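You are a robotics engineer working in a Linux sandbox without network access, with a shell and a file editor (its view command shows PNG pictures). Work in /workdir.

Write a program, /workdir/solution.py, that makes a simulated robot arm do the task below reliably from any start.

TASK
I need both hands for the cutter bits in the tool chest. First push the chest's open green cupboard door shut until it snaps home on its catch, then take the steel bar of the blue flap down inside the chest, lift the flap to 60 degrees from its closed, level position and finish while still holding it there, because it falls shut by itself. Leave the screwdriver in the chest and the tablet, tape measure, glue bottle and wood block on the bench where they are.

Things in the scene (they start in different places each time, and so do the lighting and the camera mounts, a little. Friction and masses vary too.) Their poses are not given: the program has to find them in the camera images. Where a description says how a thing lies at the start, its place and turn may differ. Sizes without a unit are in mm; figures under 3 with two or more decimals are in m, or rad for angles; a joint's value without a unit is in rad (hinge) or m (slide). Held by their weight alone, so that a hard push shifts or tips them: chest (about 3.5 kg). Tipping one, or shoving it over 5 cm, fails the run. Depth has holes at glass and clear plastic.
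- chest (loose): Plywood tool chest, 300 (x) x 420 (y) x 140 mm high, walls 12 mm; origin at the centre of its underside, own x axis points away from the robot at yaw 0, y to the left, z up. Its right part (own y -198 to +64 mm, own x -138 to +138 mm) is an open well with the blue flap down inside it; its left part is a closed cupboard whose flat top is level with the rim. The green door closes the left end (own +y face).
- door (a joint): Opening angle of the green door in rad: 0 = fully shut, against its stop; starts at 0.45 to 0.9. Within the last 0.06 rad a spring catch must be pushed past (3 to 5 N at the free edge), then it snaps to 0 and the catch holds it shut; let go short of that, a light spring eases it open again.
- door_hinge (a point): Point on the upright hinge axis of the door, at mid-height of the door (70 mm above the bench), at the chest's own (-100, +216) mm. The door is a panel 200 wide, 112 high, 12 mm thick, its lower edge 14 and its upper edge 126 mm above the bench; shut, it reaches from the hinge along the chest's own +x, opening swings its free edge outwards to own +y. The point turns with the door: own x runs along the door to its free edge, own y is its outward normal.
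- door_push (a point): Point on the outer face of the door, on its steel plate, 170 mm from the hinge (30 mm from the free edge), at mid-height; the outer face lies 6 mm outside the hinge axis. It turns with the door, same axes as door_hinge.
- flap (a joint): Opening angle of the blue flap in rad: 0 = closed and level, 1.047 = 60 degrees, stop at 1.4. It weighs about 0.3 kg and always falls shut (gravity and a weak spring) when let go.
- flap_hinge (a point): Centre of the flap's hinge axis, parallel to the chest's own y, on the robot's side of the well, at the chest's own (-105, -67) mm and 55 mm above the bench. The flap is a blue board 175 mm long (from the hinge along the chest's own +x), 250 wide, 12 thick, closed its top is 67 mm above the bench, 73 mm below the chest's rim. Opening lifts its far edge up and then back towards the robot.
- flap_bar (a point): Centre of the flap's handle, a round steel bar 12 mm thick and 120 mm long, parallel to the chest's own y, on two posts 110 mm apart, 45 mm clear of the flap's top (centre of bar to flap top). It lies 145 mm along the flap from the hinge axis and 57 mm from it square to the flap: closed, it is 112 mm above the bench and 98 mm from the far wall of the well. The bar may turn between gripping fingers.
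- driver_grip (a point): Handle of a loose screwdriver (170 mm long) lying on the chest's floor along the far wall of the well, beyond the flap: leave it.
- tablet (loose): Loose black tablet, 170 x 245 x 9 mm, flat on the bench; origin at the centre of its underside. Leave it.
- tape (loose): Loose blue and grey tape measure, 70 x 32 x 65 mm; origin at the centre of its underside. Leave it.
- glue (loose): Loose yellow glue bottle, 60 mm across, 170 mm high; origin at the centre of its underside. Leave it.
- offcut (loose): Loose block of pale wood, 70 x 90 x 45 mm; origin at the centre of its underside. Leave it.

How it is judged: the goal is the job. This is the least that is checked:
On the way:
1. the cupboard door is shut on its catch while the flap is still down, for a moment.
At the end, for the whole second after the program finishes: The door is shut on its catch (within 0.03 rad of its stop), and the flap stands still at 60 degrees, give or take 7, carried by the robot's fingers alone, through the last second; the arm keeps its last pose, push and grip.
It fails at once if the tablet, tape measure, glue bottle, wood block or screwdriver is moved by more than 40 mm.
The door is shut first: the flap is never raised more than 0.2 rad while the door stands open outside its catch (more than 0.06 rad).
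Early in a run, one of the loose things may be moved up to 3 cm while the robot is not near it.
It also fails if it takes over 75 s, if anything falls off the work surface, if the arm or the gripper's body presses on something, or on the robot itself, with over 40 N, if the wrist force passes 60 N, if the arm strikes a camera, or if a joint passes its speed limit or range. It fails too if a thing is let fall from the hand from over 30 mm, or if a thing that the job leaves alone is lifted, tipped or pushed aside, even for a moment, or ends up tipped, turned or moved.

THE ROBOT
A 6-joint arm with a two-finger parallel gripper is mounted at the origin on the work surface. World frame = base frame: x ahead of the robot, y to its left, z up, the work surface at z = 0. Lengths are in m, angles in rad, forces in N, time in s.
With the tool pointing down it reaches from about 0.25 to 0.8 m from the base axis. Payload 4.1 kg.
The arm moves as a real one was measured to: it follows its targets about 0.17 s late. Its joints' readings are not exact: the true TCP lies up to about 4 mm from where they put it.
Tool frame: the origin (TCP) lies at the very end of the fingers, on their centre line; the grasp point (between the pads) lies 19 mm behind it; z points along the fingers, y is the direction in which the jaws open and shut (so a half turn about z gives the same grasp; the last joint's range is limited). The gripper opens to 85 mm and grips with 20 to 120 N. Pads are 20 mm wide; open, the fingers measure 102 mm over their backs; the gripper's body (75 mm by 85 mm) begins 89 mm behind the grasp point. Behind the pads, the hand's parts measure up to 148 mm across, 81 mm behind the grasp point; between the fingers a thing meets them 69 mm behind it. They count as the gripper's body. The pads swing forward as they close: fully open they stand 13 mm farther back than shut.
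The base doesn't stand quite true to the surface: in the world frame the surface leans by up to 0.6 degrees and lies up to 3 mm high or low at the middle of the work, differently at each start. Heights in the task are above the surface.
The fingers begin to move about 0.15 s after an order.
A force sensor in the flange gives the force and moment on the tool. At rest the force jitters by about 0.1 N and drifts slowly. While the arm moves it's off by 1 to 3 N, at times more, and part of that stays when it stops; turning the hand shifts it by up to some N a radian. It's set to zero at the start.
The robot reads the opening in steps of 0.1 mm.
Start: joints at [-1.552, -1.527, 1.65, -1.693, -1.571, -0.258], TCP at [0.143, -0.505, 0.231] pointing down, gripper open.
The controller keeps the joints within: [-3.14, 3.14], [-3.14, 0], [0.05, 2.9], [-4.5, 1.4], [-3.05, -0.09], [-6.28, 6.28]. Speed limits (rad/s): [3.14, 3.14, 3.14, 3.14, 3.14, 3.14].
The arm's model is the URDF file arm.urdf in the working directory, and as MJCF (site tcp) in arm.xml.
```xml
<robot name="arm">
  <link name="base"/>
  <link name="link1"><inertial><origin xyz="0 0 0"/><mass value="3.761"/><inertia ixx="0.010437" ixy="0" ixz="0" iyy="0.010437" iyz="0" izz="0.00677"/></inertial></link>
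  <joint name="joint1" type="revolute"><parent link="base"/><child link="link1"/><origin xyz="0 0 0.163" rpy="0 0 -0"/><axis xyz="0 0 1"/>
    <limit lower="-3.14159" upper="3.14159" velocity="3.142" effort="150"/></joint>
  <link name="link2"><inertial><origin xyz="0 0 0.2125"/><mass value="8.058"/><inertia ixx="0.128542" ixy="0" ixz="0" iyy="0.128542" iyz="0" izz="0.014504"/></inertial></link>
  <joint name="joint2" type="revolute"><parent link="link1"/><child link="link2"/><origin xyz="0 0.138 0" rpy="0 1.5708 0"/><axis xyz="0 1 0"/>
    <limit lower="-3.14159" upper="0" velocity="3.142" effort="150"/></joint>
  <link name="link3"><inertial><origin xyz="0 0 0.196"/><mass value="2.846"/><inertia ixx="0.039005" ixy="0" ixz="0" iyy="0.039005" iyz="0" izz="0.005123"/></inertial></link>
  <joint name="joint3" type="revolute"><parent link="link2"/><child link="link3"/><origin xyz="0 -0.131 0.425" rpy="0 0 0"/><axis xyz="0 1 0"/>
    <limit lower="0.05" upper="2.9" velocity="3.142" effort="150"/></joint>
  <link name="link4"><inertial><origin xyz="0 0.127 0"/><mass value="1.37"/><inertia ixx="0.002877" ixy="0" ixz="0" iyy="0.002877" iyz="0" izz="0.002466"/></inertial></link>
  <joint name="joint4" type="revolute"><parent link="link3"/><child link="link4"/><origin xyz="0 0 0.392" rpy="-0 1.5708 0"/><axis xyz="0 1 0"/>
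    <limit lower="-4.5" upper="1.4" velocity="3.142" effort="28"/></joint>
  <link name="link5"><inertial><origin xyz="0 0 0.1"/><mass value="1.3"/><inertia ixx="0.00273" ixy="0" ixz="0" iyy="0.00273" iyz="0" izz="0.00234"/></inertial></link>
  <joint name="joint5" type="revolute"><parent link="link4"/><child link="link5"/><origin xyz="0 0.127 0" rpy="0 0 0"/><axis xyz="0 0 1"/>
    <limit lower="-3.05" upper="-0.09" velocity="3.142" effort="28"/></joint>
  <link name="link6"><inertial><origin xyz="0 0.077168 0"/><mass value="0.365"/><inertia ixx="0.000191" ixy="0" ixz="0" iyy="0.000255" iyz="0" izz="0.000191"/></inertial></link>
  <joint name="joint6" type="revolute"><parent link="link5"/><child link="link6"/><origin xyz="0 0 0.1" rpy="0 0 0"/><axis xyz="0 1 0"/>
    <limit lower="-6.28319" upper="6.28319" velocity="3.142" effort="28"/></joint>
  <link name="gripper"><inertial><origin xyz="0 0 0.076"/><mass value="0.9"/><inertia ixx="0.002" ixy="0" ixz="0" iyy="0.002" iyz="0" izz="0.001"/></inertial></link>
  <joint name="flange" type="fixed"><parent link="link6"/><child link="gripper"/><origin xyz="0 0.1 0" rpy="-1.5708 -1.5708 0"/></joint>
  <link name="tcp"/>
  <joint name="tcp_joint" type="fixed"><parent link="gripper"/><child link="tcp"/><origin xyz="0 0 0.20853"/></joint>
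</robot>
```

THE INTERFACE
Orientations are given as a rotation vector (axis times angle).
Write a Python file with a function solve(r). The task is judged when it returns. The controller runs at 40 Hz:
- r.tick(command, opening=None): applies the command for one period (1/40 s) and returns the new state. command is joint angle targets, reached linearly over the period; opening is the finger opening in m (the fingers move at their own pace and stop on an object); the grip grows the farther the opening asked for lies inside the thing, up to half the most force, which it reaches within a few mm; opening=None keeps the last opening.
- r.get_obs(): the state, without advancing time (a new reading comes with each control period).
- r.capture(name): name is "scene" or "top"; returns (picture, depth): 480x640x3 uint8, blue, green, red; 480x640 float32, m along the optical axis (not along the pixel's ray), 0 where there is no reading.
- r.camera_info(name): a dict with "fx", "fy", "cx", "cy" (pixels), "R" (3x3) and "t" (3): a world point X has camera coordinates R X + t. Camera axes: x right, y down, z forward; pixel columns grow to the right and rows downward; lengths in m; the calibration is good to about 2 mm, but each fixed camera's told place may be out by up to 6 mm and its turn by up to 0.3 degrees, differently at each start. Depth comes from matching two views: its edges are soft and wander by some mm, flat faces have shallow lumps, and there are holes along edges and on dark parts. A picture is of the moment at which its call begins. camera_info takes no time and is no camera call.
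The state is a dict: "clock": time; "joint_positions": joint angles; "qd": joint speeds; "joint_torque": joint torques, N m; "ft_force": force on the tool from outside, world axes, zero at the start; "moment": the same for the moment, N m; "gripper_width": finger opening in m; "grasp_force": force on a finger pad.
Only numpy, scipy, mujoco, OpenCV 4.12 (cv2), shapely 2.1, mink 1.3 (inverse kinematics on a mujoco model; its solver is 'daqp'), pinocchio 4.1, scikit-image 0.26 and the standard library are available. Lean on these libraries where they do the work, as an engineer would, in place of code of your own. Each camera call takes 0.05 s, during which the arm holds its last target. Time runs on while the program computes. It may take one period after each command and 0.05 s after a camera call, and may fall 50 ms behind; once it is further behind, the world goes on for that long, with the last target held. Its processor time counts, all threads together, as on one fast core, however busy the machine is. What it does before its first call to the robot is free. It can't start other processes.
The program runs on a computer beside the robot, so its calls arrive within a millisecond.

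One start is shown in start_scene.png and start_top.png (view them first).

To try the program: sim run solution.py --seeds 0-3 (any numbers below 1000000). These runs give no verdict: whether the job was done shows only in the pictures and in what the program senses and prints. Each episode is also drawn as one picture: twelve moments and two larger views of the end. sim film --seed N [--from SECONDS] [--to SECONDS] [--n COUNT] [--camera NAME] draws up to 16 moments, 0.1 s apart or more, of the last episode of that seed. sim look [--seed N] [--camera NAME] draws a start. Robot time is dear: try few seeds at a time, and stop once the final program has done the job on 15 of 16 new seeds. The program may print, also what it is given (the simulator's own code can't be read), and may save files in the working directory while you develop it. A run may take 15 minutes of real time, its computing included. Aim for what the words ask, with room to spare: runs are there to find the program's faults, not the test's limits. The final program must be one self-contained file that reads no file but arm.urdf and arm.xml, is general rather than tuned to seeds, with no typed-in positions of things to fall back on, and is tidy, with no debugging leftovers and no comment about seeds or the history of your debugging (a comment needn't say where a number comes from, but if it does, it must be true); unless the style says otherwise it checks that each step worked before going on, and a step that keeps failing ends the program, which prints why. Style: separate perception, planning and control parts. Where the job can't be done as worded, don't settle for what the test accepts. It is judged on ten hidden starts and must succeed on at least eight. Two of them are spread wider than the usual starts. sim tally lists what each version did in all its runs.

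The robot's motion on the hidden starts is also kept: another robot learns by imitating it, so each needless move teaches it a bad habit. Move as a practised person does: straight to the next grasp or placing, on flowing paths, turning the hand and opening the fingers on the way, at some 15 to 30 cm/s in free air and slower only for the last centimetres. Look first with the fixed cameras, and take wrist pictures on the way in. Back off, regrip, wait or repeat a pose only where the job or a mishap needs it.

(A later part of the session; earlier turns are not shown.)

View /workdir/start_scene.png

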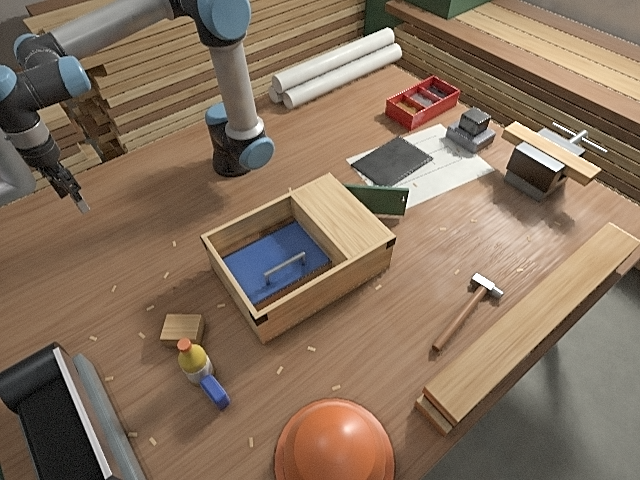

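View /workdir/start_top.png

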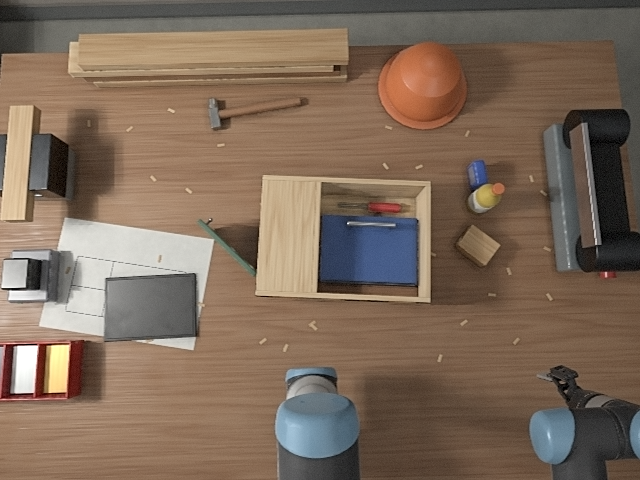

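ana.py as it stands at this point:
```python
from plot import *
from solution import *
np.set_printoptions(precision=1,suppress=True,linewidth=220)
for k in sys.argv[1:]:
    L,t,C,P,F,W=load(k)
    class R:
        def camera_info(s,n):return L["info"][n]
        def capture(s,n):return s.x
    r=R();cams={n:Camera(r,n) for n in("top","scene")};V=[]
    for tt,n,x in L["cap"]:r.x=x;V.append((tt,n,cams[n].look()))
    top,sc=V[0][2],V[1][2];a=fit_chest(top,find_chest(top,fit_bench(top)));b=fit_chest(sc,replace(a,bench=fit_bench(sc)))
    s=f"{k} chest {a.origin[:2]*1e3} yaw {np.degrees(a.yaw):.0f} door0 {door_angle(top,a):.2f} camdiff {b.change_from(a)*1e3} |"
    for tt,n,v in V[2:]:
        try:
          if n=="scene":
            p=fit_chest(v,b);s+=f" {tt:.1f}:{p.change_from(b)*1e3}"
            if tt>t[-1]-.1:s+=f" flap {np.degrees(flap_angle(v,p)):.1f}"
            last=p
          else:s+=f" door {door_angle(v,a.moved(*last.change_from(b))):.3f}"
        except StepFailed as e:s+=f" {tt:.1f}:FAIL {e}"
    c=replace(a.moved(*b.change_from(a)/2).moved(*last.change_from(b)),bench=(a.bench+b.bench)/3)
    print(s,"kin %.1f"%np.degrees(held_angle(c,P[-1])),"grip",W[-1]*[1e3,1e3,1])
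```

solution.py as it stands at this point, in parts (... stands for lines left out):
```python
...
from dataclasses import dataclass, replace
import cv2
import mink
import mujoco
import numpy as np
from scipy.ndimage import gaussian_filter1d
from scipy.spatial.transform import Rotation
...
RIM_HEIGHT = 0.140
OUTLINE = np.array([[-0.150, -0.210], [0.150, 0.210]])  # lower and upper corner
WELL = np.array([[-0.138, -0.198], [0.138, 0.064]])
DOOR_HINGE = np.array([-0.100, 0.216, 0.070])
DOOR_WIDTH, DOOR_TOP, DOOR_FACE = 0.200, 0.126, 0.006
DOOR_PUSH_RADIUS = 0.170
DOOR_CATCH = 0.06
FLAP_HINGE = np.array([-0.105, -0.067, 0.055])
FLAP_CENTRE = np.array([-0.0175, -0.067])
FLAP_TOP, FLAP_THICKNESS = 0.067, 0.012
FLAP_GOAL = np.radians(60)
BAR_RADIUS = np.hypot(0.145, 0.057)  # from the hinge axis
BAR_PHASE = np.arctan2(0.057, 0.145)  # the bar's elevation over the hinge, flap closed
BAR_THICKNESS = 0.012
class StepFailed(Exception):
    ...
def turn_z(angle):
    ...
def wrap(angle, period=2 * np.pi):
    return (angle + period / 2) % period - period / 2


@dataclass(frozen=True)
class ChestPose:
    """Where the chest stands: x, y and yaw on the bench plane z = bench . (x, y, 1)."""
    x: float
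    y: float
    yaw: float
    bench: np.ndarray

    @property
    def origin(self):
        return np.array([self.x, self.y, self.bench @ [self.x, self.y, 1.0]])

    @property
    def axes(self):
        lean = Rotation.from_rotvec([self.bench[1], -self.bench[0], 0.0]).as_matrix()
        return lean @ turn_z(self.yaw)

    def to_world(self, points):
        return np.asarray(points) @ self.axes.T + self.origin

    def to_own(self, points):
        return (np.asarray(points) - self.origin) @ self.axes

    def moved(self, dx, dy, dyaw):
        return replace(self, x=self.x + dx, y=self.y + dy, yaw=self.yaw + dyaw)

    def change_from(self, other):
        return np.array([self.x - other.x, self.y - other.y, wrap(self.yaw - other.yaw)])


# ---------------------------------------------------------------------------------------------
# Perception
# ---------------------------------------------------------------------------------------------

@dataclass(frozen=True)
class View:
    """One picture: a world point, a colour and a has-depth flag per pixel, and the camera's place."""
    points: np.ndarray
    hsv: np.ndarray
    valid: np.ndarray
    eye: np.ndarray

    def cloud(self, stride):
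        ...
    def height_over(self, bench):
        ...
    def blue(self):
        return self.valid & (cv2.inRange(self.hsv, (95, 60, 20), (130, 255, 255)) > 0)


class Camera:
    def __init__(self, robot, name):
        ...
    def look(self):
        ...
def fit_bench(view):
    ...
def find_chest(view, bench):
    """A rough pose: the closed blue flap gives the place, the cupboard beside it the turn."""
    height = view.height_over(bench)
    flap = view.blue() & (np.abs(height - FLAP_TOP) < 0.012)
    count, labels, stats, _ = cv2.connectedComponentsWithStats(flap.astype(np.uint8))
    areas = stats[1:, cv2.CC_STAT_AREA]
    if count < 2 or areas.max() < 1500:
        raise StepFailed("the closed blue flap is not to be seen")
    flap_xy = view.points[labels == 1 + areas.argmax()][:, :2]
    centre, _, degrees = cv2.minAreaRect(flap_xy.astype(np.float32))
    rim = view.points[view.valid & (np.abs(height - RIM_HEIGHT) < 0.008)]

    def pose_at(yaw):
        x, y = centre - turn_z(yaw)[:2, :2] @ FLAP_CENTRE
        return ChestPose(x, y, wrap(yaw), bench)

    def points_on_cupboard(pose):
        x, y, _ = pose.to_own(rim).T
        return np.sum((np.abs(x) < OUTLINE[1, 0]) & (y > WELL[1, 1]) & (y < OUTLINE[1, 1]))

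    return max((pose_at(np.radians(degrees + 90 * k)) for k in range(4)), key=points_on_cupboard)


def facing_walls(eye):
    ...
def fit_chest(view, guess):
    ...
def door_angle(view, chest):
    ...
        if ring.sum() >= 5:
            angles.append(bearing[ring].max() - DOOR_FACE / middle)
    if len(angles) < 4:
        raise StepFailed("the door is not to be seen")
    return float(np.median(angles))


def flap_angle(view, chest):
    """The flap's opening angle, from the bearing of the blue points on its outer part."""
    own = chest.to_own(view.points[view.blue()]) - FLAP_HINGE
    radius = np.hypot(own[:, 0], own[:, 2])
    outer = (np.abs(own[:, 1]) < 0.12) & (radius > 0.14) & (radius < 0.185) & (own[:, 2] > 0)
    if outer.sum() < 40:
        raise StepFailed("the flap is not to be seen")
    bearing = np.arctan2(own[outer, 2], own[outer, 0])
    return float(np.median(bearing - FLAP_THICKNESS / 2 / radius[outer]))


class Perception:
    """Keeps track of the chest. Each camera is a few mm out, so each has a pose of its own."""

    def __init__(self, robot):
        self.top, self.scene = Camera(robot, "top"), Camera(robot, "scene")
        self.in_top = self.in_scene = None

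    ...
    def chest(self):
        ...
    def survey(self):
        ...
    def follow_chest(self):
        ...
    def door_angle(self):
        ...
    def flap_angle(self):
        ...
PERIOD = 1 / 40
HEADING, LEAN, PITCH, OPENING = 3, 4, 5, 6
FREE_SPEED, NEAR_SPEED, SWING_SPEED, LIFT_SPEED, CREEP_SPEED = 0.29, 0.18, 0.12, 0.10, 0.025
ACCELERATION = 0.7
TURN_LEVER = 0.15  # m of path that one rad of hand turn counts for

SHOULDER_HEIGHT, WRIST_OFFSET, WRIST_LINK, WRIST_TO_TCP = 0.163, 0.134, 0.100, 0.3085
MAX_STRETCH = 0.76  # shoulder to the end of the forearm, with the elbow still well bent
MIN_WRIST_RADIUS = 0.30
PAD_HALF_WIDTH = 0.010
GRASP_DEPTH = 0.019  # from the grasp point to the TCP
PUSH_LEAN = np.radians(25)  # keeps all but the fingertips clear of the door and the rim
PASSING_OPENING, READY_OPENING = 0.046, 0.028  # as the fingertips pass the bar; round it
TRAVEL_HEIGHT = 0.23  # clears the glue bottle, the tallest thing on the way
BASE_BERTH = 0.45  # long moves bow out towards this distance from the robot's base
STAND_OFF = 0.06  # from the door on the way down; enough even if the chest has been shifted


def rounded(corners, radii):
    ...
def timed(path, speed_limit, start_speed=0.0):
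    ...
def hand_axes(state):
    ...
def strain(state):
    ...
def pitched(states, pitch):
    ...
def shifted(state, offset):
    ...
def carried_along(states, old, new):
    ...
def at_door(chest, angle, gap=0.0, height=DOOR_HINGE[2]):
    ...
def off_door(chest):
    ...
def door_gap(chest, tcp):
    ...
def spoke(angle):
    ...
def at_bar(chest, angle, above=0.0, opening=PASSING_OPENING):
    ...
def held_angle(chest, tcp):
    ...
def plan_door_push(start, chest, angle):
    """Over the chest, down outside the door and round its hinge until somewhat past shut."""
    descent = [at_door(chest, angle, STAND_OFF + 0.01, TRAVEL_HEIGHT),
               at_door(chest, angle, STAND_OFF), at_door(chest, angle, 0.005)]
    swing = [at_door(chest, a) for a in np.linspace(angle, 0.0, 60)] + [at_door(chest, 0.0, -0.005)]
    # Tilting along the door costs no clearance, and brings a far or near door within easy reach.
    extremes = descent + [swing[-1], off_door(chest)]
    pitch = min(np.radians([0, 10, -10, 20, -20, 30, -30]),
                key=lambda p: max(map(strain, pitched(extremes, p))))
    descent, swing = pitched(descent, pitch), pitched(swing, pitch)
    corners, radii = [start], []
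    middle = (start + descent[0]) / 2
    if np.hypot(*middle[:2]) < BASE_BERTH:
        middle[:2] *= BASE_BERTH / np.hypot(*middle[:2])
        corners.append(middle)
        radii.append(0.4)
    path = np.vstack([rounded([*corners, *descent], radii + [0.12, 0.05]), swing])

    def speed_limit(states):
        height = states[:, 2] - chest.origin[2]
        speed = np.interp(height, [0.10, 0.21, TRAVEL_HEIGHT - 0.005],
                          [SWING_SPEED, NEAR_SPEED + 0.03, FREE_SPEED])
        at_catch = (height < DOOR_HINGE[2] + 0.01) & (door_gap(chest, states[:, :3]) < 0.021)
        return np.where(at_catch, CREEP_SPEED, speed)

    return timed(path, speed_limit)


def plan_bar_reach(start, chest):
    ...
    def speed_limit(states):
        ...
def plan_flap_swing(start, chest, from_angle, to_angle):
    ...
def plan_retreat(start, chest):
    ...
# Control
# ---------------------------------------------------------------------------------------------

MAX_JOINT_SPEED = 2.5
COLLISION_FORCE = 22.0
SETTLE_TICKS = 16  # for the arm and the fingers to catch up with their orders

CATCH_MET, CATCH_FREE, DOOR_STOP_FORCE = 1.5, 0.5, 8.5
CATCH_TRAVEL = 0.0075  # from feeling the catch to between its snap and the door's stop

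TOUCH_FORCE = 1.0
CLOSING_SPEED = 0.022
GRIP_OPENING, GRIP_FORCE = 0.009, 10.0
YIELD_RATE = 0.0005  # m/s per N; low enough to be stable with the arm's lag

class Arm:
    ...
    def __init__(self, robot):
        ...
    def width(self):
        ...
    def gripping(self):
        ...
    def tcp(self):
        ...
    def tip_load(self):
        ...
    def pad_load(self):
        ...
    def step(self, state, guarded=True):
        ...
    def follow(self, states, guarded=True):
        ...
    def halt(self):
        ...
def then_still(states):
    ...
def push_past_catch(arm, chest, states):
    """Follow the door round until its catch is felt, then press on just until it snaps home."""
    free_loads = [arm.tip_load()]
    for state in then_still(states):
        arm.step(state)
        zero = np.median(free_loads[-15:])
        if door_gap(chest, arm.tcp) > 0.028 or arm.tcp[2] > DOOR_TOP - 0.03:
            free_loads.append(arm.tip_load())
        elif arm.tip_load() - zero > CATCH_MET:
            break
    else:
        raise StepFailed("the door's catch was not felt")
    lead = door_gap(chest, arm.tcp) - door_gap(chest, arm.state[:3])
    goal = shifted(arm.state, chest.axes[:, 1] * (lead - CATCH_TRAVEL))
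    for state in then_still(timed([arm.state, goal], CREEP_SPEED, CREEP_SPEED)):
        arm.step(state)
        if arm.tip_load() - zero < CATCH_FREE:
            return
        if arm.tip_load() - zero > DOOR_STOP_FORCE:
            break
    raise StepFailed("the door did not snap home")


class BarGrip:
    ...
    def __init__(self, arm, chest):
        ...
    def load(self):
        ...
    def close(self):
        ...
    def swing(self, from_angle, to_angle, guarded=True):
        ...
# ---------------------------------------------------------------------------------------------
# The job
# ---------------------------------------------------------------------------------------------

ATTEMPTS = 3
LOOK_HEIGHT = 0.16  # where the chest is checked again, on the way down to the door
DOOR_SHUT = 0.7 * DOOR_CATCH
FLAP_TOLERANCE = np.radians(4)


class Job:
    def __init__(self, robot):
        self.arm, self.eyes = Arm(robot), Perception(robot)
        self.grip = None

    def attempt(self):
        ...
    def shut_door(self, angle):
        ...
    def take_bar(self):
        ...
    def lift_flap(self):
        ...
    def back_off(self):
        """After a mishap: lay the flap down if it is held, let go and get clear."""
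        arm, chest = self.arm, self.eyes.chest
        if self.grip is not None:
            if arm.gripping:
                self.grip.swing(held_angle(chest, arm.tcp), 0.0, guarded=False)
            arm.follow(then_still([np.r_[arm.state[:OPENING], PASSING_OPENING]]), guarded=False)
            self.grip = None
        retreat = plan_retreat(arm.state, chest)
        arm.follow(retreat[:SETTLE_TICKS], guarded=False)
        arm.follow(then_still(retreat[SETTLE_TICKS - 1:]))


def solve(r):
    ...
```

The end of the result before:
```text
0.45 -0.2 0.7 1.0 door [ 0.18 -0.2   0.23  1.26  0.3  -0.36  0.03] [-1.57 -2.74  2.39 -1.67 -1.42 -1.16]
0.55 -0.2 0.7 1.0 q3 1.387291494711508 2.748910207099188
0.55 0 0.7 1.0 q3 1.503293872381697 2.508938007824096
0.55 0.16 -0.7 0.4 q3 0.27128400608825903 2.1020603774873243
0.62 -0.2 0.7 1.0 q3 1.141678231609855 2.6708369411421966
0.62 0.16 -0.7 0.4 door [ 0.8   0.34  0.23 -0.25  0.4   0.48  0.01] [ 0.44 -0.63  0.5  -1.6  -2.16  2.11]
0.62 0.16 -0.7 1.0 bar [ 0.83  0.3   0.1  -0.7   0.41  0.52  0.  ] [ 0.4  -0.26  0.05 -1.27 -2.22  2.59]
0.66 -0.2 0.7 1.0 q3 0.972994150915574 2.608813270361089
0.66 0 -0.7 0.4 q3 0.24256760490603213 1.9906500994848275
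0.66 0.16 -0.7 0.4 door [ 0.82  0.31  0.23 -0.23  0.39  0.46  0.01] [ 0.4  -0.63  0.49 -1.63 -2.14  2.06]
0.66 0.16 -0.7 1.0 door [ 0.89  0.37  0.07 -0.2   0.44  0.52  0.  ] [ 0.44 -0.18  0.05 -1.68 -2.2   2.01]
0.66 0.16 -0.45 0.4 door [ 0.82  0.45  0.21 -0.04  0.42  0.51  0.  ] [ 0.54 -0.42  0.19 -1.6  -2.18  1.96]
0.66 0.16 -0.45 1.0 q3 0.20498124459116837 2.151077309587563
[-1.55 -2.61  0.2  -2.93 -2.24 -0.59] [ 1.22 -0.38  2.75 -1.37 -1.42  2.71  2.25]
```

```bash
cd /workdir; cat > injA.py <<'E'

_sv=Perception.survey
def sv(s):
    d=_sv(s);s.in_top=s.in_top.moved(.02+.014,.022-.012,0);s.in_scene=s.in_scene.moved(.02,.022,0);return d
Perception.survey=sv
strain=lambda st:abs(st[PITCH]-.35)
E
cat > injB.py <<'E'

_pp=push_past_catch;_n=[0,0]
def push_past_catch(arm,chest,states):
    _n[0]+=1
    if _n[0]==1:
        arm.follow(states[door_gap(chest,states[:,:3])>0.019] if False else states[:np.argmax((door_gap(chest,states[:,:3])<0.018)&(states[:,2]<.09))]);return
    _pp(arm,chest,states)
_ha=held_angle
def held_angle(c,t):
    a=_ha(c,t)
    if a>.6 and not _n[1]:_n[1]=1;raise StepFailed("injected")
    return a
E
rm logs/*; cat solution.py injA.py wrap.py > devA.py; cat solution.py injB.py wrap.py > devB.py; cat solution.py wrap.py > dev.py; sim run devA.py --seeds 3-3;sim run devB.py --seeds 4-4; sim run dev.py --seeds 5-5; K=$(ls -tr logs | sed 's/.pkl//'); python3 plot.py $K; python3 ana.py $K
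```

View /workdir/m.png

```text
seed 3: ran (14.2 s)
  peaks (forces smoothed over 0.04 s; joint_speed as a share of its limit): {'wrist_N': 7.6, 'joint_speed': 0.27}
  printed:
    Door shut; holding the flap at 59.7 degrees.
    log 45119
seed 3 drawn, picture: /workdir/pics/film_18_3.png
1 run
seed 4: stopped at 22.05 s: the force at the wrist passed 60 N (22.05 s, 0.05 s of it while the program computed)
  peaks (forces smoothed over 0.04 s; joint_speed as a share of its limit): {'wrist_N': 60.04, 'joint_speed': 0.29}
  printed:
    Attempt 1 failed: the door still stands open by 0.38 rad.
    Attempt 2 failed: injected.
    log 49278
seed 4 drawn, picture: /workdir/pics/film_19_4.png
1 run
seed 5: ran (13.75 s)
  peaks (forces smoothed over 0.04 s; joint_speed as a share of its limit): {'wrist_N': 6.12, 'joint_speed': 0.28}
  printed:
    Door shut; holding the flap at 59.4 degrees.
    log 79527
seed 5 drawn, picture: /workdir/pics/film_20_5.png
1 run
45119 chest [ 529.  -121.9] yaw -20 door0 0.78 camdiff [-0.3  3.8  9.8] | 3.8:[ 0.2  0.1 -2.4] 6.4:[ 0.3  0.4 -2.7] door -0.020 12.8:[ 0.5  0.7 -1.8] flap 59.7 door -0.017 12.8:[ 0.1  0.3 -0.2] flap 59.6 kin 60.1 grip [ 9.   9.5 27.6]
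49278 chest [560.8  33.5] yaw 6 door0 0.82 camdiff [0.4 1.8 5.3] | 4.1:[ 0.2 -0.6  0.2] 6.2:[-0.  -0.2 -1.6] door 0.380 11.0:[ 0.2 -0.4 -2. ] door 0.390 13.1:[-0.3 -0.4 -0.8] 15.3:[-0.2 -0.5  0. ] door -0.012 kin 0.4 grip [ 9.   9.7 34.7]
79527 chest [542.4 -92.3] yaw 2 door0 0.47 camdiff [ 1.2 -3.  12. ] | 3.6:[ 0.3  0.4 -2.3] 5.9:[-0.3  0.4  1.1] door -0.018 12.3:[ 0.3 -0.1 -2.1] flap 59.4 door -0.016 12.4:[ 0.3  0.5 -2.4] flap 59.4 kin 59.7 grip [ 9.   9.7 28.2]
```

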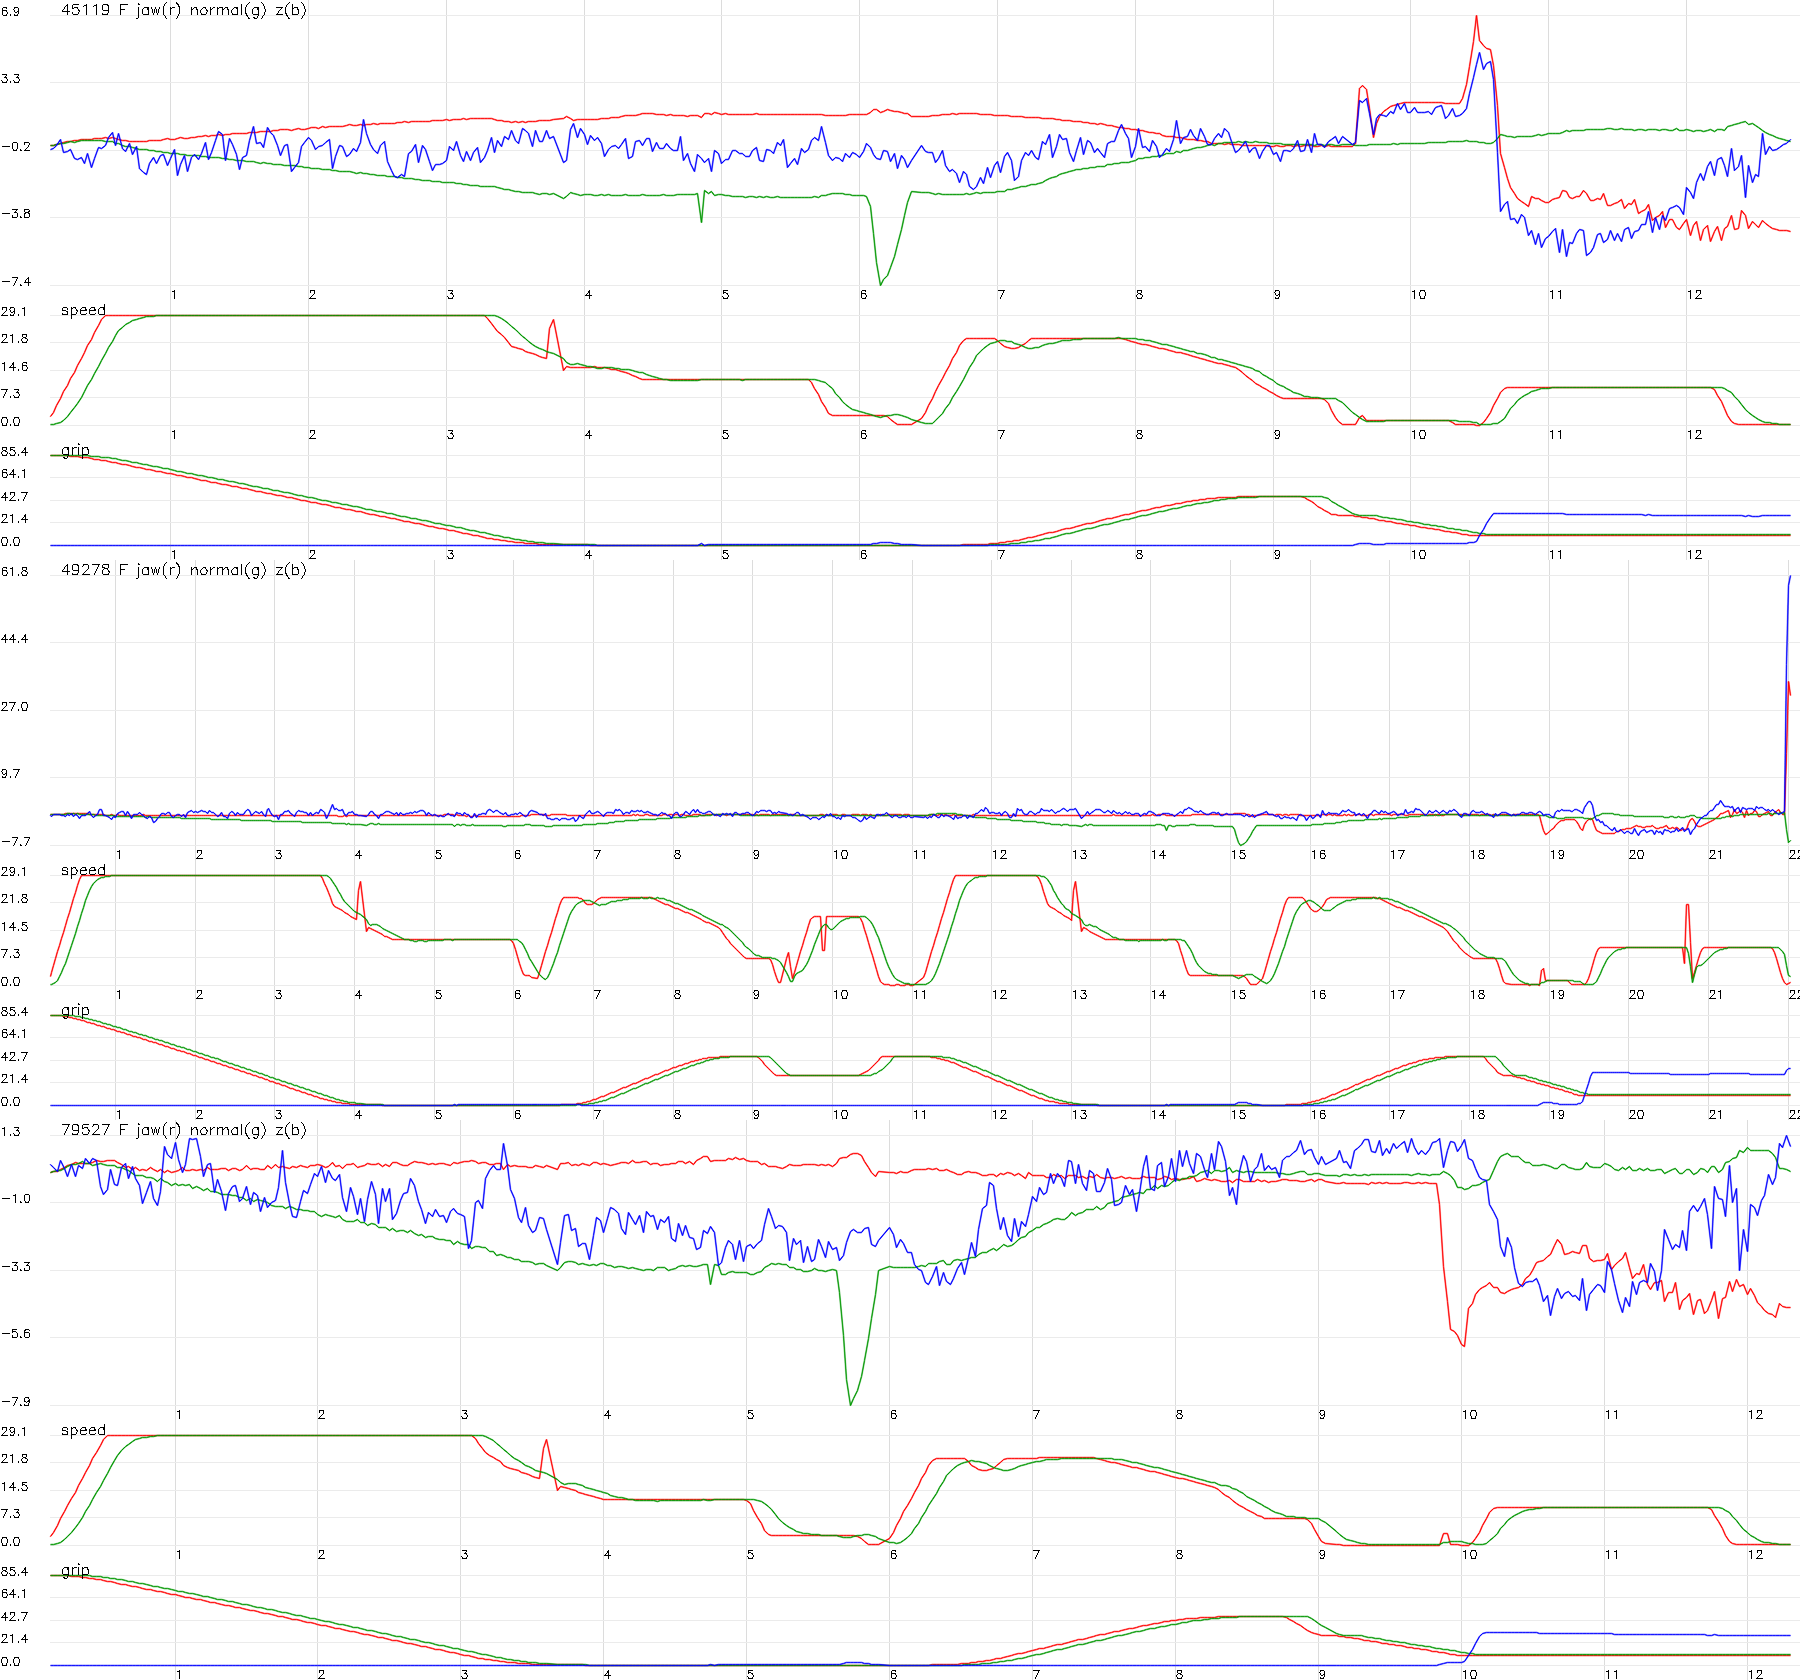

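```bash
cd /workdir; python3 - <<'E'
s=open("solution.py").read()
def rep(a,b):
    global s
    assert s.count(a)==1,a
    s=s.replace(a,b)
rep('''            if arm.gripping:
                self.grip.swing(held_angle(chest, arm.tcp), 0.0, guarded=False)
''','''            angle = held_angle(chest, arm.state[:3])
            if arm.gripping and angle > LAY_DOWN_ANGLE:
                self.grip.swing(angle, LAY_DOWN_ANGLE, guarded=False)
''')
rep("FLAP_TOLERANCE = np.radians(4)\n","FLAP_TOLERANCE = np.radians(4)\nLAY_DOWN_ANGLE = 0.08  # short of the flap's stop, so that the hand never presses it down\n")
rep('''        retreat = plan_retreat(arm.state, chest)
''','''        retreat = then_still(plan_retreat(arm.state, chest))
''')
rep("arm.follow(then_still(retreat[SETTLE_TICKS - 1:]))","arm.follow(retreat[SETTLE_TICKS:])")
rep('''    free_loads = [arm.tip_load()]
    for state in then_still(states):
        arm.step(state)
''','''    free_loads = [arm.tip_load()]
    for state in then_still(states):
        load_before = arm.tip_load()
        arm.step(state)
''')
rep("elif arm.tip_load() - zero > CATCH_MET:","elif min(load_before, arm.tip_load()) - zero > CATCH_MET:  # more than a tap")
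rep("= 1.5, 0.5, 8.5","= 1.0, 0.5, 8.5");rep("CATCH_TRAVEL = 0.0075","CATCH_TRAVEL = 0.0072")
rep('''"""One picture: a world point, a colour and a has-depth flag per pixel, and the camera's place."""''','''"""One picture: per pixel a world point, a colour and a has-depth flag; the camera's place."""''')
open("solution.py","w").write(s)
E
sed -i 's/s+=f" flap {np.degrees(flap_angle(v,p)):.1f}"/o=p.to_own(v.points[v.blue()])-FLAP_HINGE;rr=np.hypot(o[:,0],o[:,2]);s+=f" flap {np.degrees(flap_angle(v,p)):.1f} n={((abs(o[:,1])<.12)\&(rr>.14)\&(rr<.185)\&(o[:,2]>0)).sum()}"/' ana.py
cat solution.py injB.py wrap.py > devB.py; cat solution.py wrap.py > dev.py; sim run devB.py --seeds 11-11; sim run dev.py --seeds 9-10;  K=$(ls -tr logs | sed 's/.pkl//'); python3 ana.py $K; python3 plot.py $(echo $K | cut -d' ' -f4-)
```

View /workdir/m.png

```text
seed 11: ran (30.42 s)
  peaks (forces smoothed over 0.04 s; joint_speed as a share of its limit): {'wrist_N': 7.24, 'joint_speed': 0.3}
  printed:
    Attempt 1 failed: the door still stands open by 0.37 rad.
    Attempt 2 failed: injected.
    Door shut; holding the flap at 60.0 degrees.
    log 28365
seed 11 drawn, picture: /workdir/pics/film_21_11.png
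1 run
seed 9: ran (31.95 s)
  peaks (forces smoothed over 0.04 s; joint_speed as a share of its limit): {'wrist_N': 5.83, 'joint_speed': 0.29}
  printed:
    Attempt 1 failed: the flap is not to be seen.
    Attempt 2 failed: the flap is not to be seen.
    Attempt 3 failed: the flap is not to be seen.
    Giving up: the job is not done.
    log 70137
seed 10: ran (14.22 s)
  peaks (forces smoothed over 0.04 s; joint_speed as a share of its limit): {'wrist_N': 5.43, 'joint_speed': 0.27}
  printed:
    Door shut; holding the flap at 60.2 degrees.
    log 48299
seed 9 drawn, picture: /workdir/pics/film_23_9.png
seed 10 drawn, picture: /workdir/pics/film_23_10.png
2 run
45119 chest [ 529.  -121.9] yaw -20 door0 0.78 camdiff [-0.3  3.8  9.8] | 3.8:[ 0.2  0.1 -2.4] 6.4:[ 0.3  0.4 -2.7] door -0.020 12.8:[ 0.5  0.7 -1.8] flap 59.7 n=377 door -0.017 12.8:[ 0.1  0.3 -0.2] flap 59.6 n=384 kin 60.1 grip [ 9.   9.5 27.6]
49278 chest [560.8  33.5] yaw 6 door0 0.82 camdiff [0.4 1.8 5.3] | 4.1:[ 0.2 -0.6  0.2] 6.2:[-0.  -0.2 -1.6] door 0.380 11.0:[ 0.2 -0.4 -2. ] door 0.390 13.1:[-0.3 -0.4 -0.8] 15.3:[-0.2 -0.5  0. ] door -0.012 kin 0.4 grip [ 9.   9.7 34.7]
79527 chest [542.4 -92.3] yaw 2 door0 0.47 camdiff [ 1.2 -3.  12. ] | 3.6:[ 0.3  0.4 -2.3] 5.9:[-0.3  0.4  1.1] door -0.018 12.3:[ 0.3 -0.1 -2.1] flap 59.4 n=382 door -0.016 12.4:[ 0.3  0.5 -2.4] flap 59.4 n=397 kin 59.7 grip [ 9.   9.7 28.2]
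28365 chest [537.8  84.5] yaw 6 door0 0.85 camdiff [ 0.9 -2.  10.8] | 4.1:[-0.4 -0.6 -4.3] 6.4:[-0.2 -0.3 -6.7] door 0.377 11.2:[-0.3 -0.3 -5.5] door 0.389 13.1:[-0.3 -0.2 -6.8] 15.4:[-0.1 -0.1 -7.3] door -0.013 24.2:[-0.4 -0.4 -5.2] door -0.002 door -0.010 29.0:[ 0.3 -0.2 -6.9] flap 59.9 n=142 door 0.004 29.1:[ 0.1 -0.5 -5.2] flap 59.9 n=149 kin 57.1 grip [ 9.   9.7 28.2]
48299 chest [ 568.5 -137.8] yaw -21 door0 0.62 camdiff [4.6 5.4 5.1] | 3.7:[ 0.4 -0.1 -0.6] 6.4:[ 0.2  0.2 -0.7] door -0.010 12.8:[ 0.1 -0.4  0.6] flap 60.3 n=292 door -0.012 12.9:[ 0.2 -0.5 -1.4] flap 60.2 n=294 kin 59.7 grip [ 9.   9.7 28.9]
70137 chest [596.3 -10.6] yaw 23 door0 0.43 camdiff [-9.   3.3  8.4] | 3.7:[ 0.1  0.1 -4. ] 6.2:[0.1 0.1 0.2] door -0.007 12.5:[-0.6 -0.4  0.4] 16.7:[-0.2 -0.2  0.4] door 0.003 door -0.006 21.5:[-0.2 -0.6  3.2] 25.6:[-0.3  0.1 -0.8] door -0.002 door -0.008 30.4:[-0.7 -0.4  3.2] door -0.003 30.6:[-0.8 -0.5  3.7] 30.6:FAIL the flap is not to be seen kin 60.1 grip [ 9.   9.5 27.8]
```

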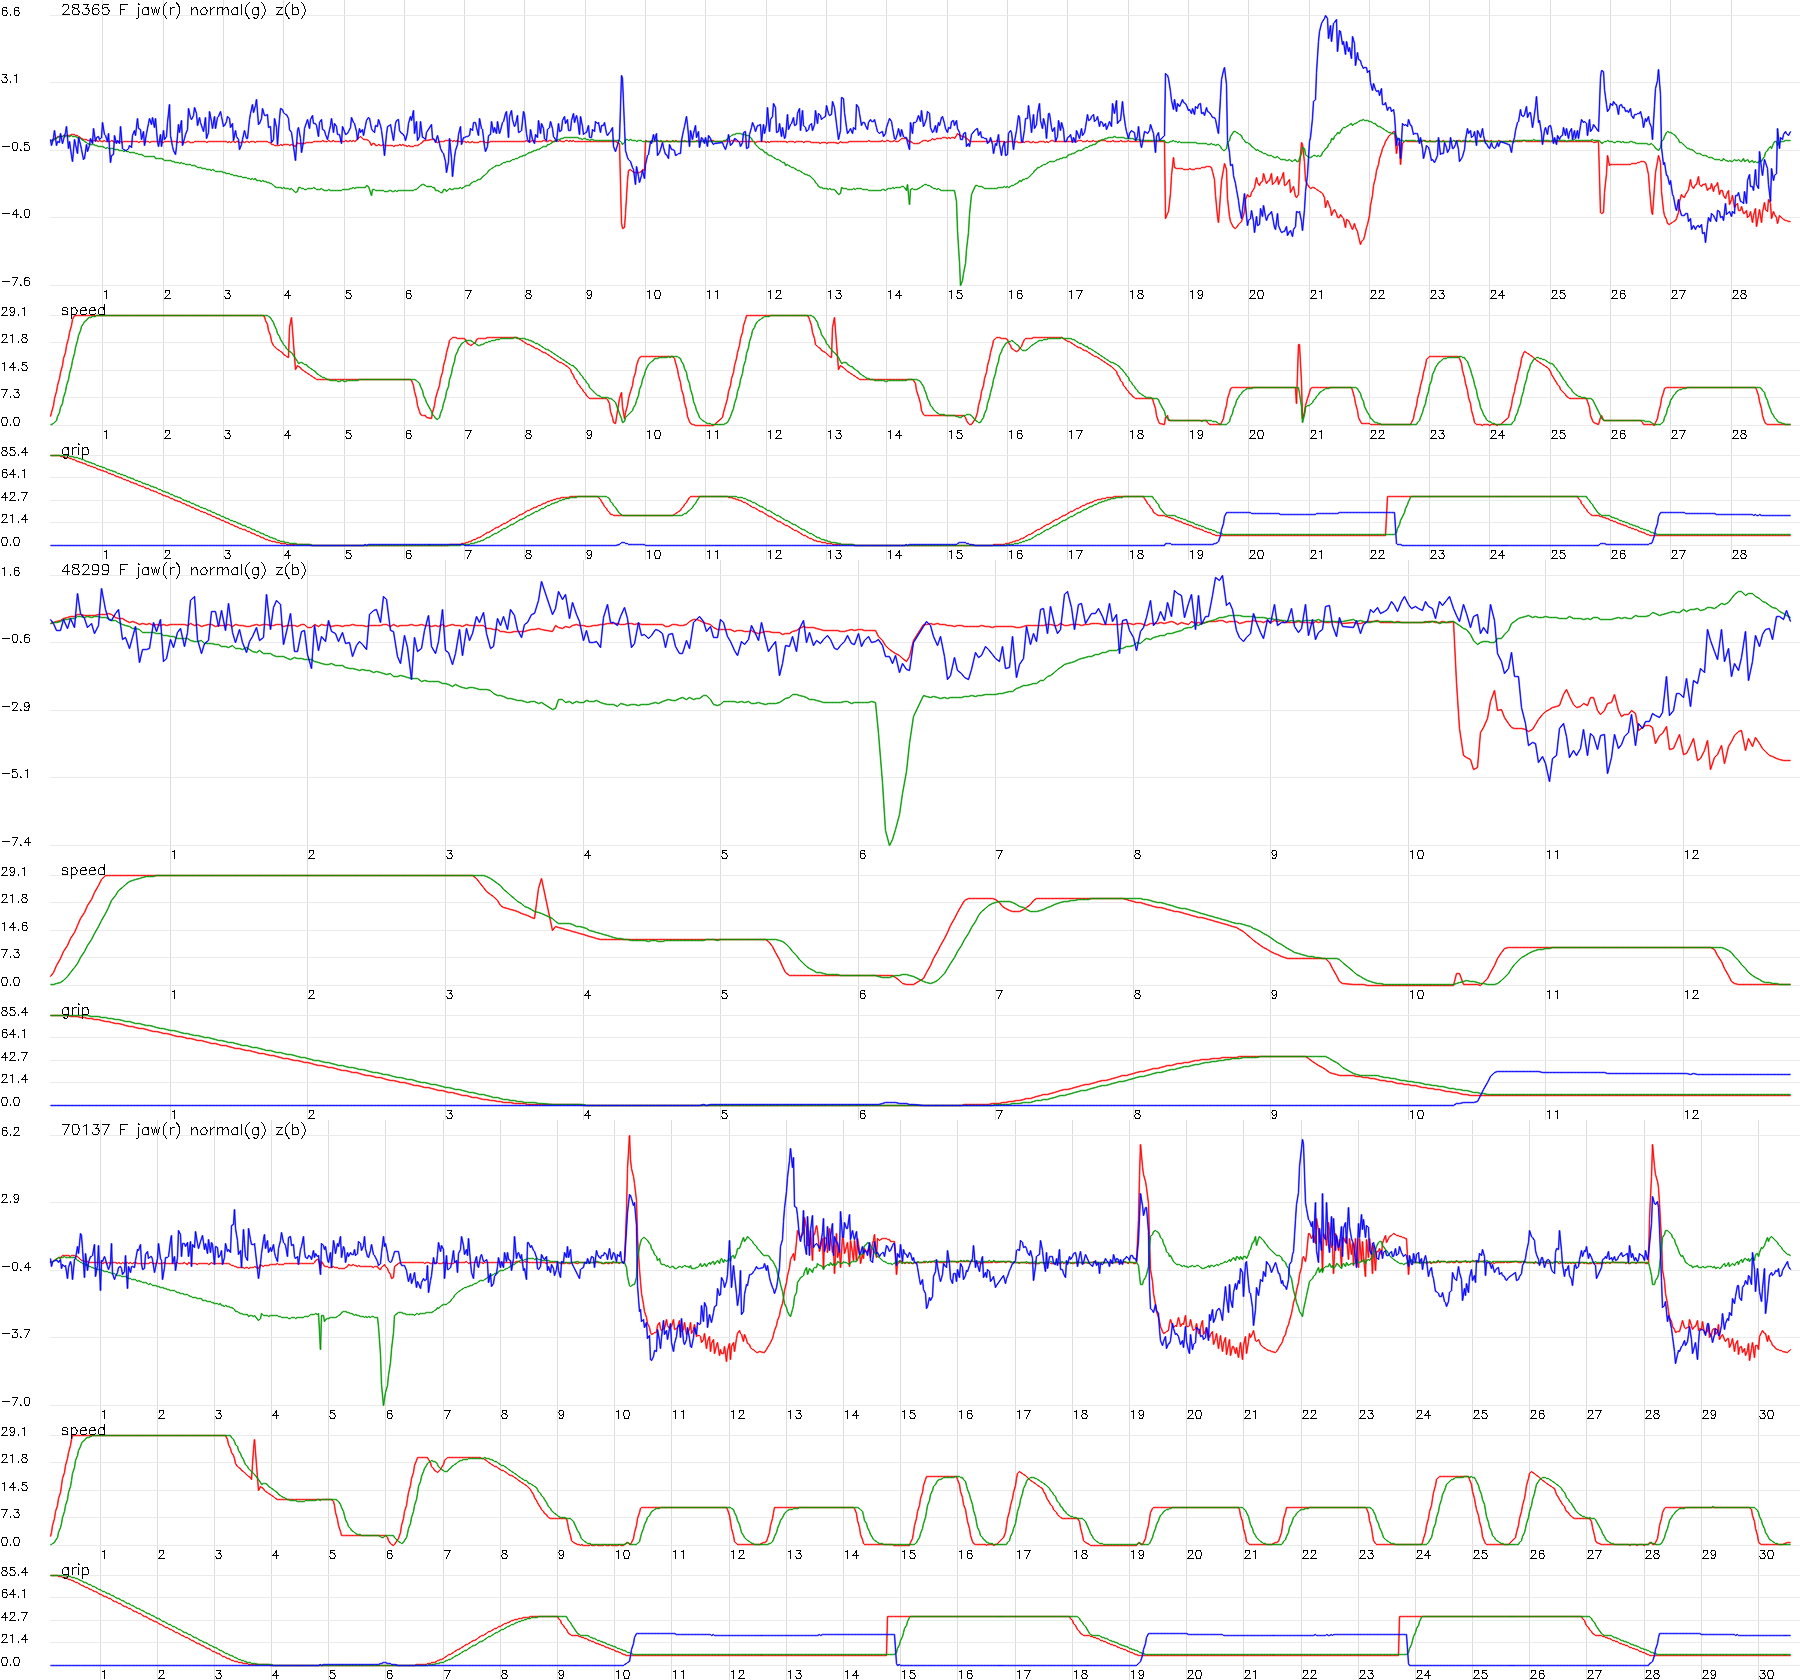

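```bash
cd /workdir; cat > v3.py <<'E'
import pickle,cv2,numpy as np
rows=[]
for k in ("70137","28365","48299"):
    L=pickle.load(open(f"logs/{k}.pkl","rb"));row=[]
    for t,n,(im,z) in L["cap"][-2:]:
        b=cv2.inRange(cv2.cvtColor(im,cv2.COLOR_BGR2HSV),(95,60,20),(130,255,255))>0
        o=im.copy();o[b]=(255,0,255);o[z==0]=0
        row+=[cv2.resize(x[130:330,210:450],None,fx=2,fy=2,interpolation=cv2.INTER_NEAREST) for x in(im,o)]
    rows.append(np.hstack(row))
cv2.imwrite("m.png",np.vstack(rows))
E
python3 v3.py
```

View /workdir/m.png

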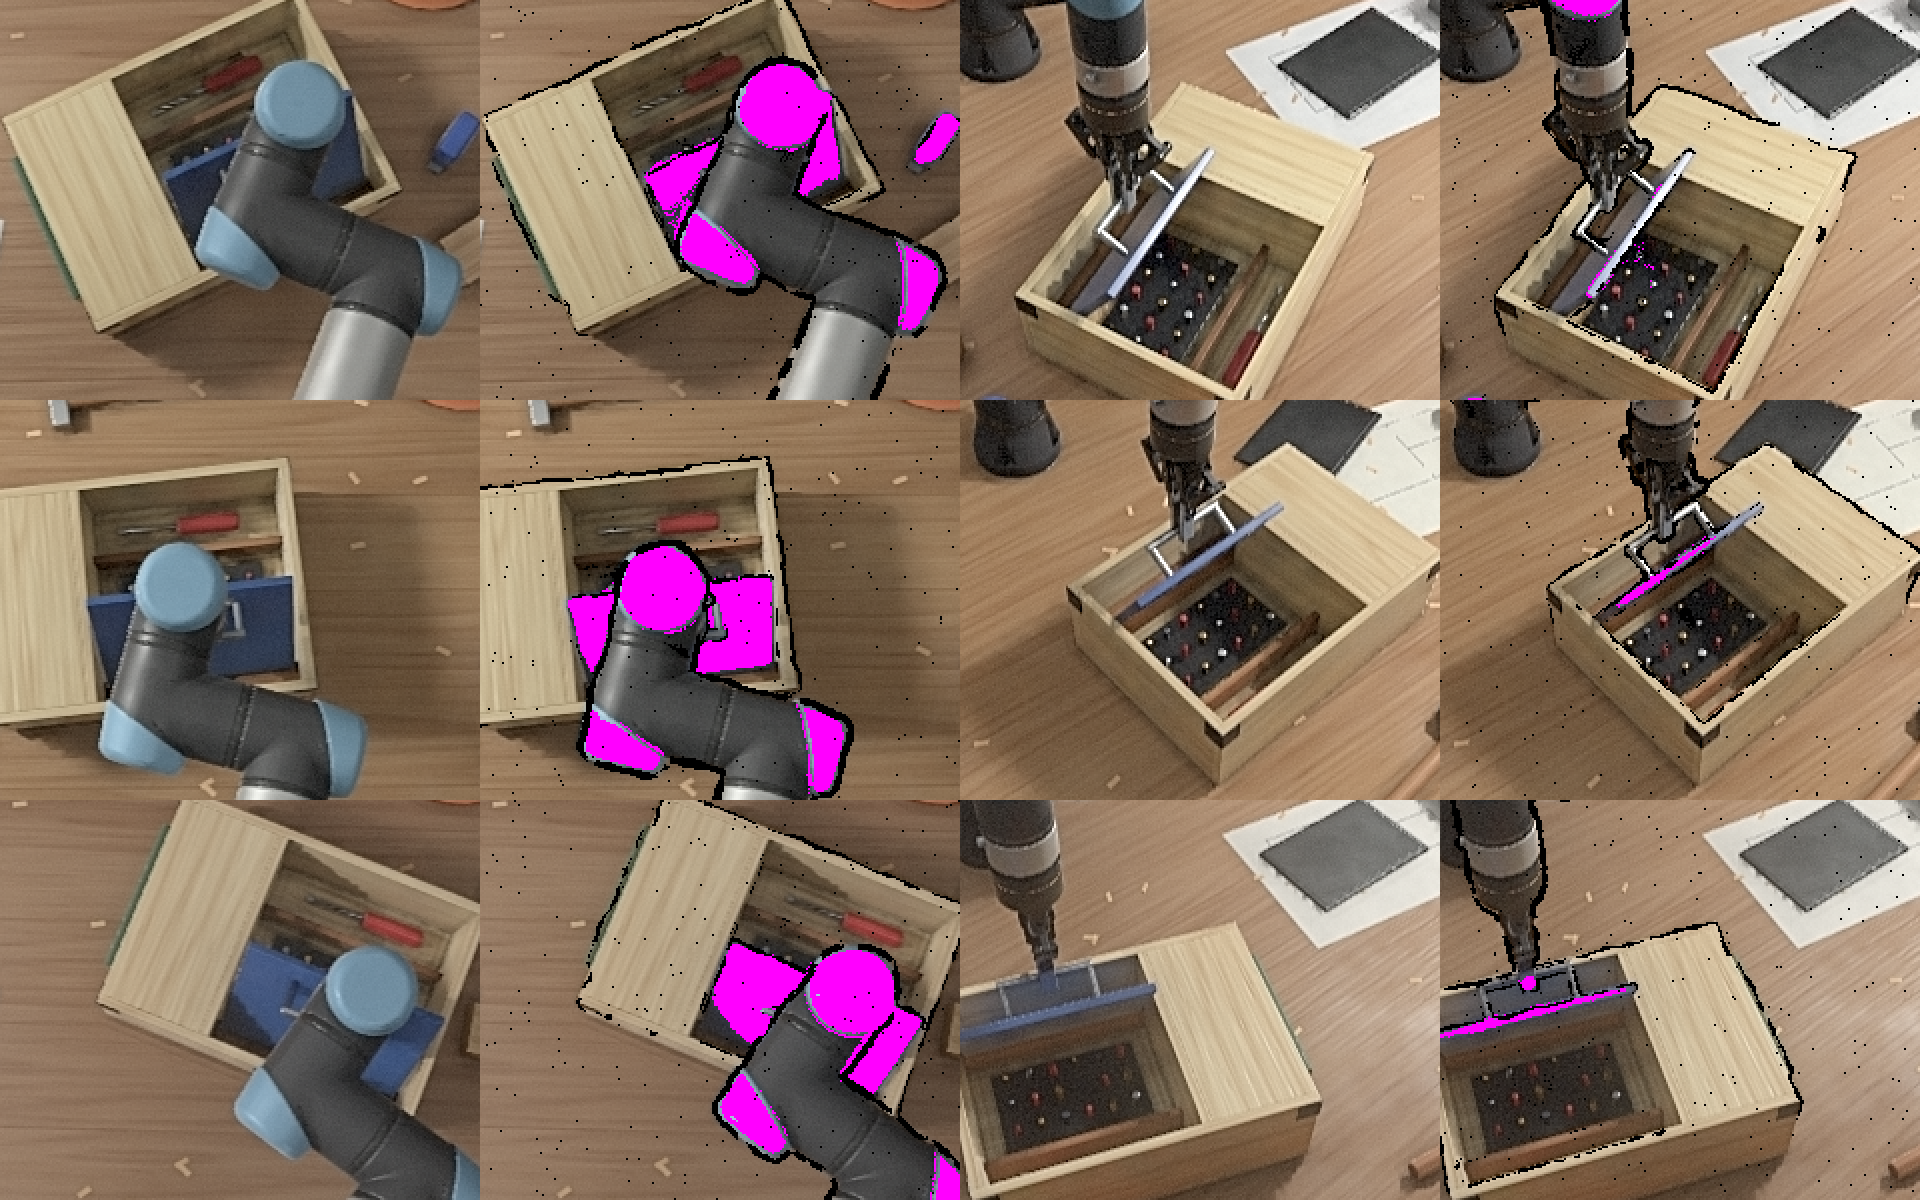

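```bash
cd /workdir; python3 - <<'E'
s=open("solution.py").read()
def rep(a,b):
    global s
    assert s.count(a)==1,a
    s=s.replace(a,b)
a=s.index("def flap_angle(view");b=s.index("class Perception")
s=s[:a]+'''def flap_angle(view, chest):
    """The flap's opening angle, from the bearing of its outer part on both sides of the handle."""
    own = chest.to_own(view.points[view.valid]) - FLAP_HINGE
    own = own[(np.abs(np.abs(own[:, 1]) - 0.093) < 0.023) & (own[:, 2] > 0)]
    radius, bearing = np.hypot(own[:, 0], own[:, 2]), np.arctan2(own[:, 2], own[:, 0])
    outer = (radius > 0.12) & (radius < 0.185) & (bearing < 1.55)
    if outer.sum() < 30:
        raise StepFailed("the flap is not to be seen")
    return float(np.median(bearing[outer] - FLAP_THICKNESS / 2 / radius[outer]))


'''+s[b:]
a=s.index("    flap = view.blue() &");b=s.index("    centre, _, degrees")
s=s[:a]+'''    level = (view.valid & (np.abs(height - FLAP_TOP) < 0.007)).astype(np.uint8)
    level = cv2.morphologyEx(cv2.medianBlur(level, 3), cv2.MORPH_OPEN, np.ones((5, 5), np.uint8))
    count, labels = cv2.connectedComponents(level)
    blue_areas = np.bincount(labels[view.blue() & (level > 0)], minlength=count)
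    if blue_areas.max() < 700:
        raise StepFailed("the closed blue flap is not to be seen")
    flap_xy = view.points[view.valid & (labels == blue_areas.argmax())][:, :2]
'''+s[b:]
rep("return self.valid & (cv2.inRange(self.hsv, (95, 60, 20), (130, 255, 255)) > 0)","return cv2.inRange(self.hsv, (95, 45, 20), (130, 255, 255)) > 0")
rep("at_door(chest, 0.0, -0.005)","at_door(chest, 0.0, -0.009)");rep("< 0.021)","< 0.023)");rep("> 0.028 or","> 0.03 or");rep("0.046, 0.028","0.048, 0.030")
open("solution.py","w").write(s)
E
cat > t5.py <<'E'
import pickle,glob,time
from solution import *
np.set_printoptions(precision=1,suppress=True)
for f in sorted(glob.glob("data/*"))+sorted(glob.glob("logs/*")):
    d=pickle.load(open(f,"rb"))
    class R:
        def camera_info(s,n):return d["info"][n] if "info" in d else d[n+"_info"]
        def capture(s,n):return [x for _,m,x in d["cap"] if m==n][s.k] if "cap" in d else d[n][0]
    r=R();r.k=0;P=Perception(r);a=P.survey();t=P.top.look();g=find_chest(t,fit_bench(t));s=f"{f} rough {g.change_from(P.in_top)*1e3} door {a:.2f} flap0 {np.degrees(P.flap_angle()):.1f}"
    if "cap" in d:
        r.k=-1;v=P.scene.look();o=P.in_scene.to_own(v.points[v.valid])-FLAP_HINGE;rr=np.hypot(o[:,0],o[:,2]);t0=time.process_time();fa=P.flap_angle();t1=time.process_time()
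        s+=f" end {np.degrees(fa):.1f} ({t1-t0:.3f}s) n {((abs(abs(o[:,1])-.093)<.023)&(o[:,2]>0)&(rr>.12)&(rr<.185)).sum()} top {np.degrees(flap_angle(P.top.look(),P.in_top)):.1f}"
    print(s)
E
OMP_NUM_THREADS=1 python3 t5.py
```

```text
data/s0.pkl rough [-5.5  3.2 -3.5] door 0.69 flap0 2.2
data/s1.pkl rough [-5.3  1.7  7.5] door 0.78 flap0 1.9
data/s10.pkl rough [-2.9 -2.3  7.3] door 0.44 flap0 2.2
data/s3.pkl rough [-4.3 -1.2 -2.6] door 0.83 flap0 1.8
data/s4.pkl rough [-3.  -2.8 -7.3] door 0.80 flap0 2.1
data/s5.pkl rough [-6.7 -2.  -1.8] door 0.47 flap0 2.2
data/s6.pkl rough [-4.4 -3.4  5.8] door 0.50 flap0 2.2
data/s7.pkl rough [-2.7 -1.8 -9.1] door 0.83 flap0 2.6
data/s8.pkl rough [-7.2 -1.4 15.2] door 0.63 flap0 2.0
data/s9.pkl rough [-6.9  0.3  8.5] door 0.86 flap0 2.5
logs/28365.pkl rough [-6.7 -0.1 10.5] door 0.85 flap0 2.4 end 59.4 (0.061s) n 179 top 61.8
logs/45119.pkl rough [-5.9  0.9 14. ] door 0.78 flap0 2.0 end 58.2 (0.038s) n 274 top 61.7
logs/48299.pkl rough [-5.9  0.4 -0.5] door 0.62 flap0 2.0 end 58.8 (0.035s) n 259 top 61.7
logs/49278.pkl rough [-4.3 -2.1 13.4] door 0.82 flap0 2.0 end 2.0 (0.032s) n 528 top 2.2
logs/70137.pkl rough [-3.7 -2.8  6.4] door 0.43 flap0 2.3 end 61.1 (0.035s) n 289 top 61.5
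logs/79527.pkl rough [-7.  -5.9 -2.5] door 0.47 flap0 2.4 end 58.9 (0.033s) n 207 top 62.0
```

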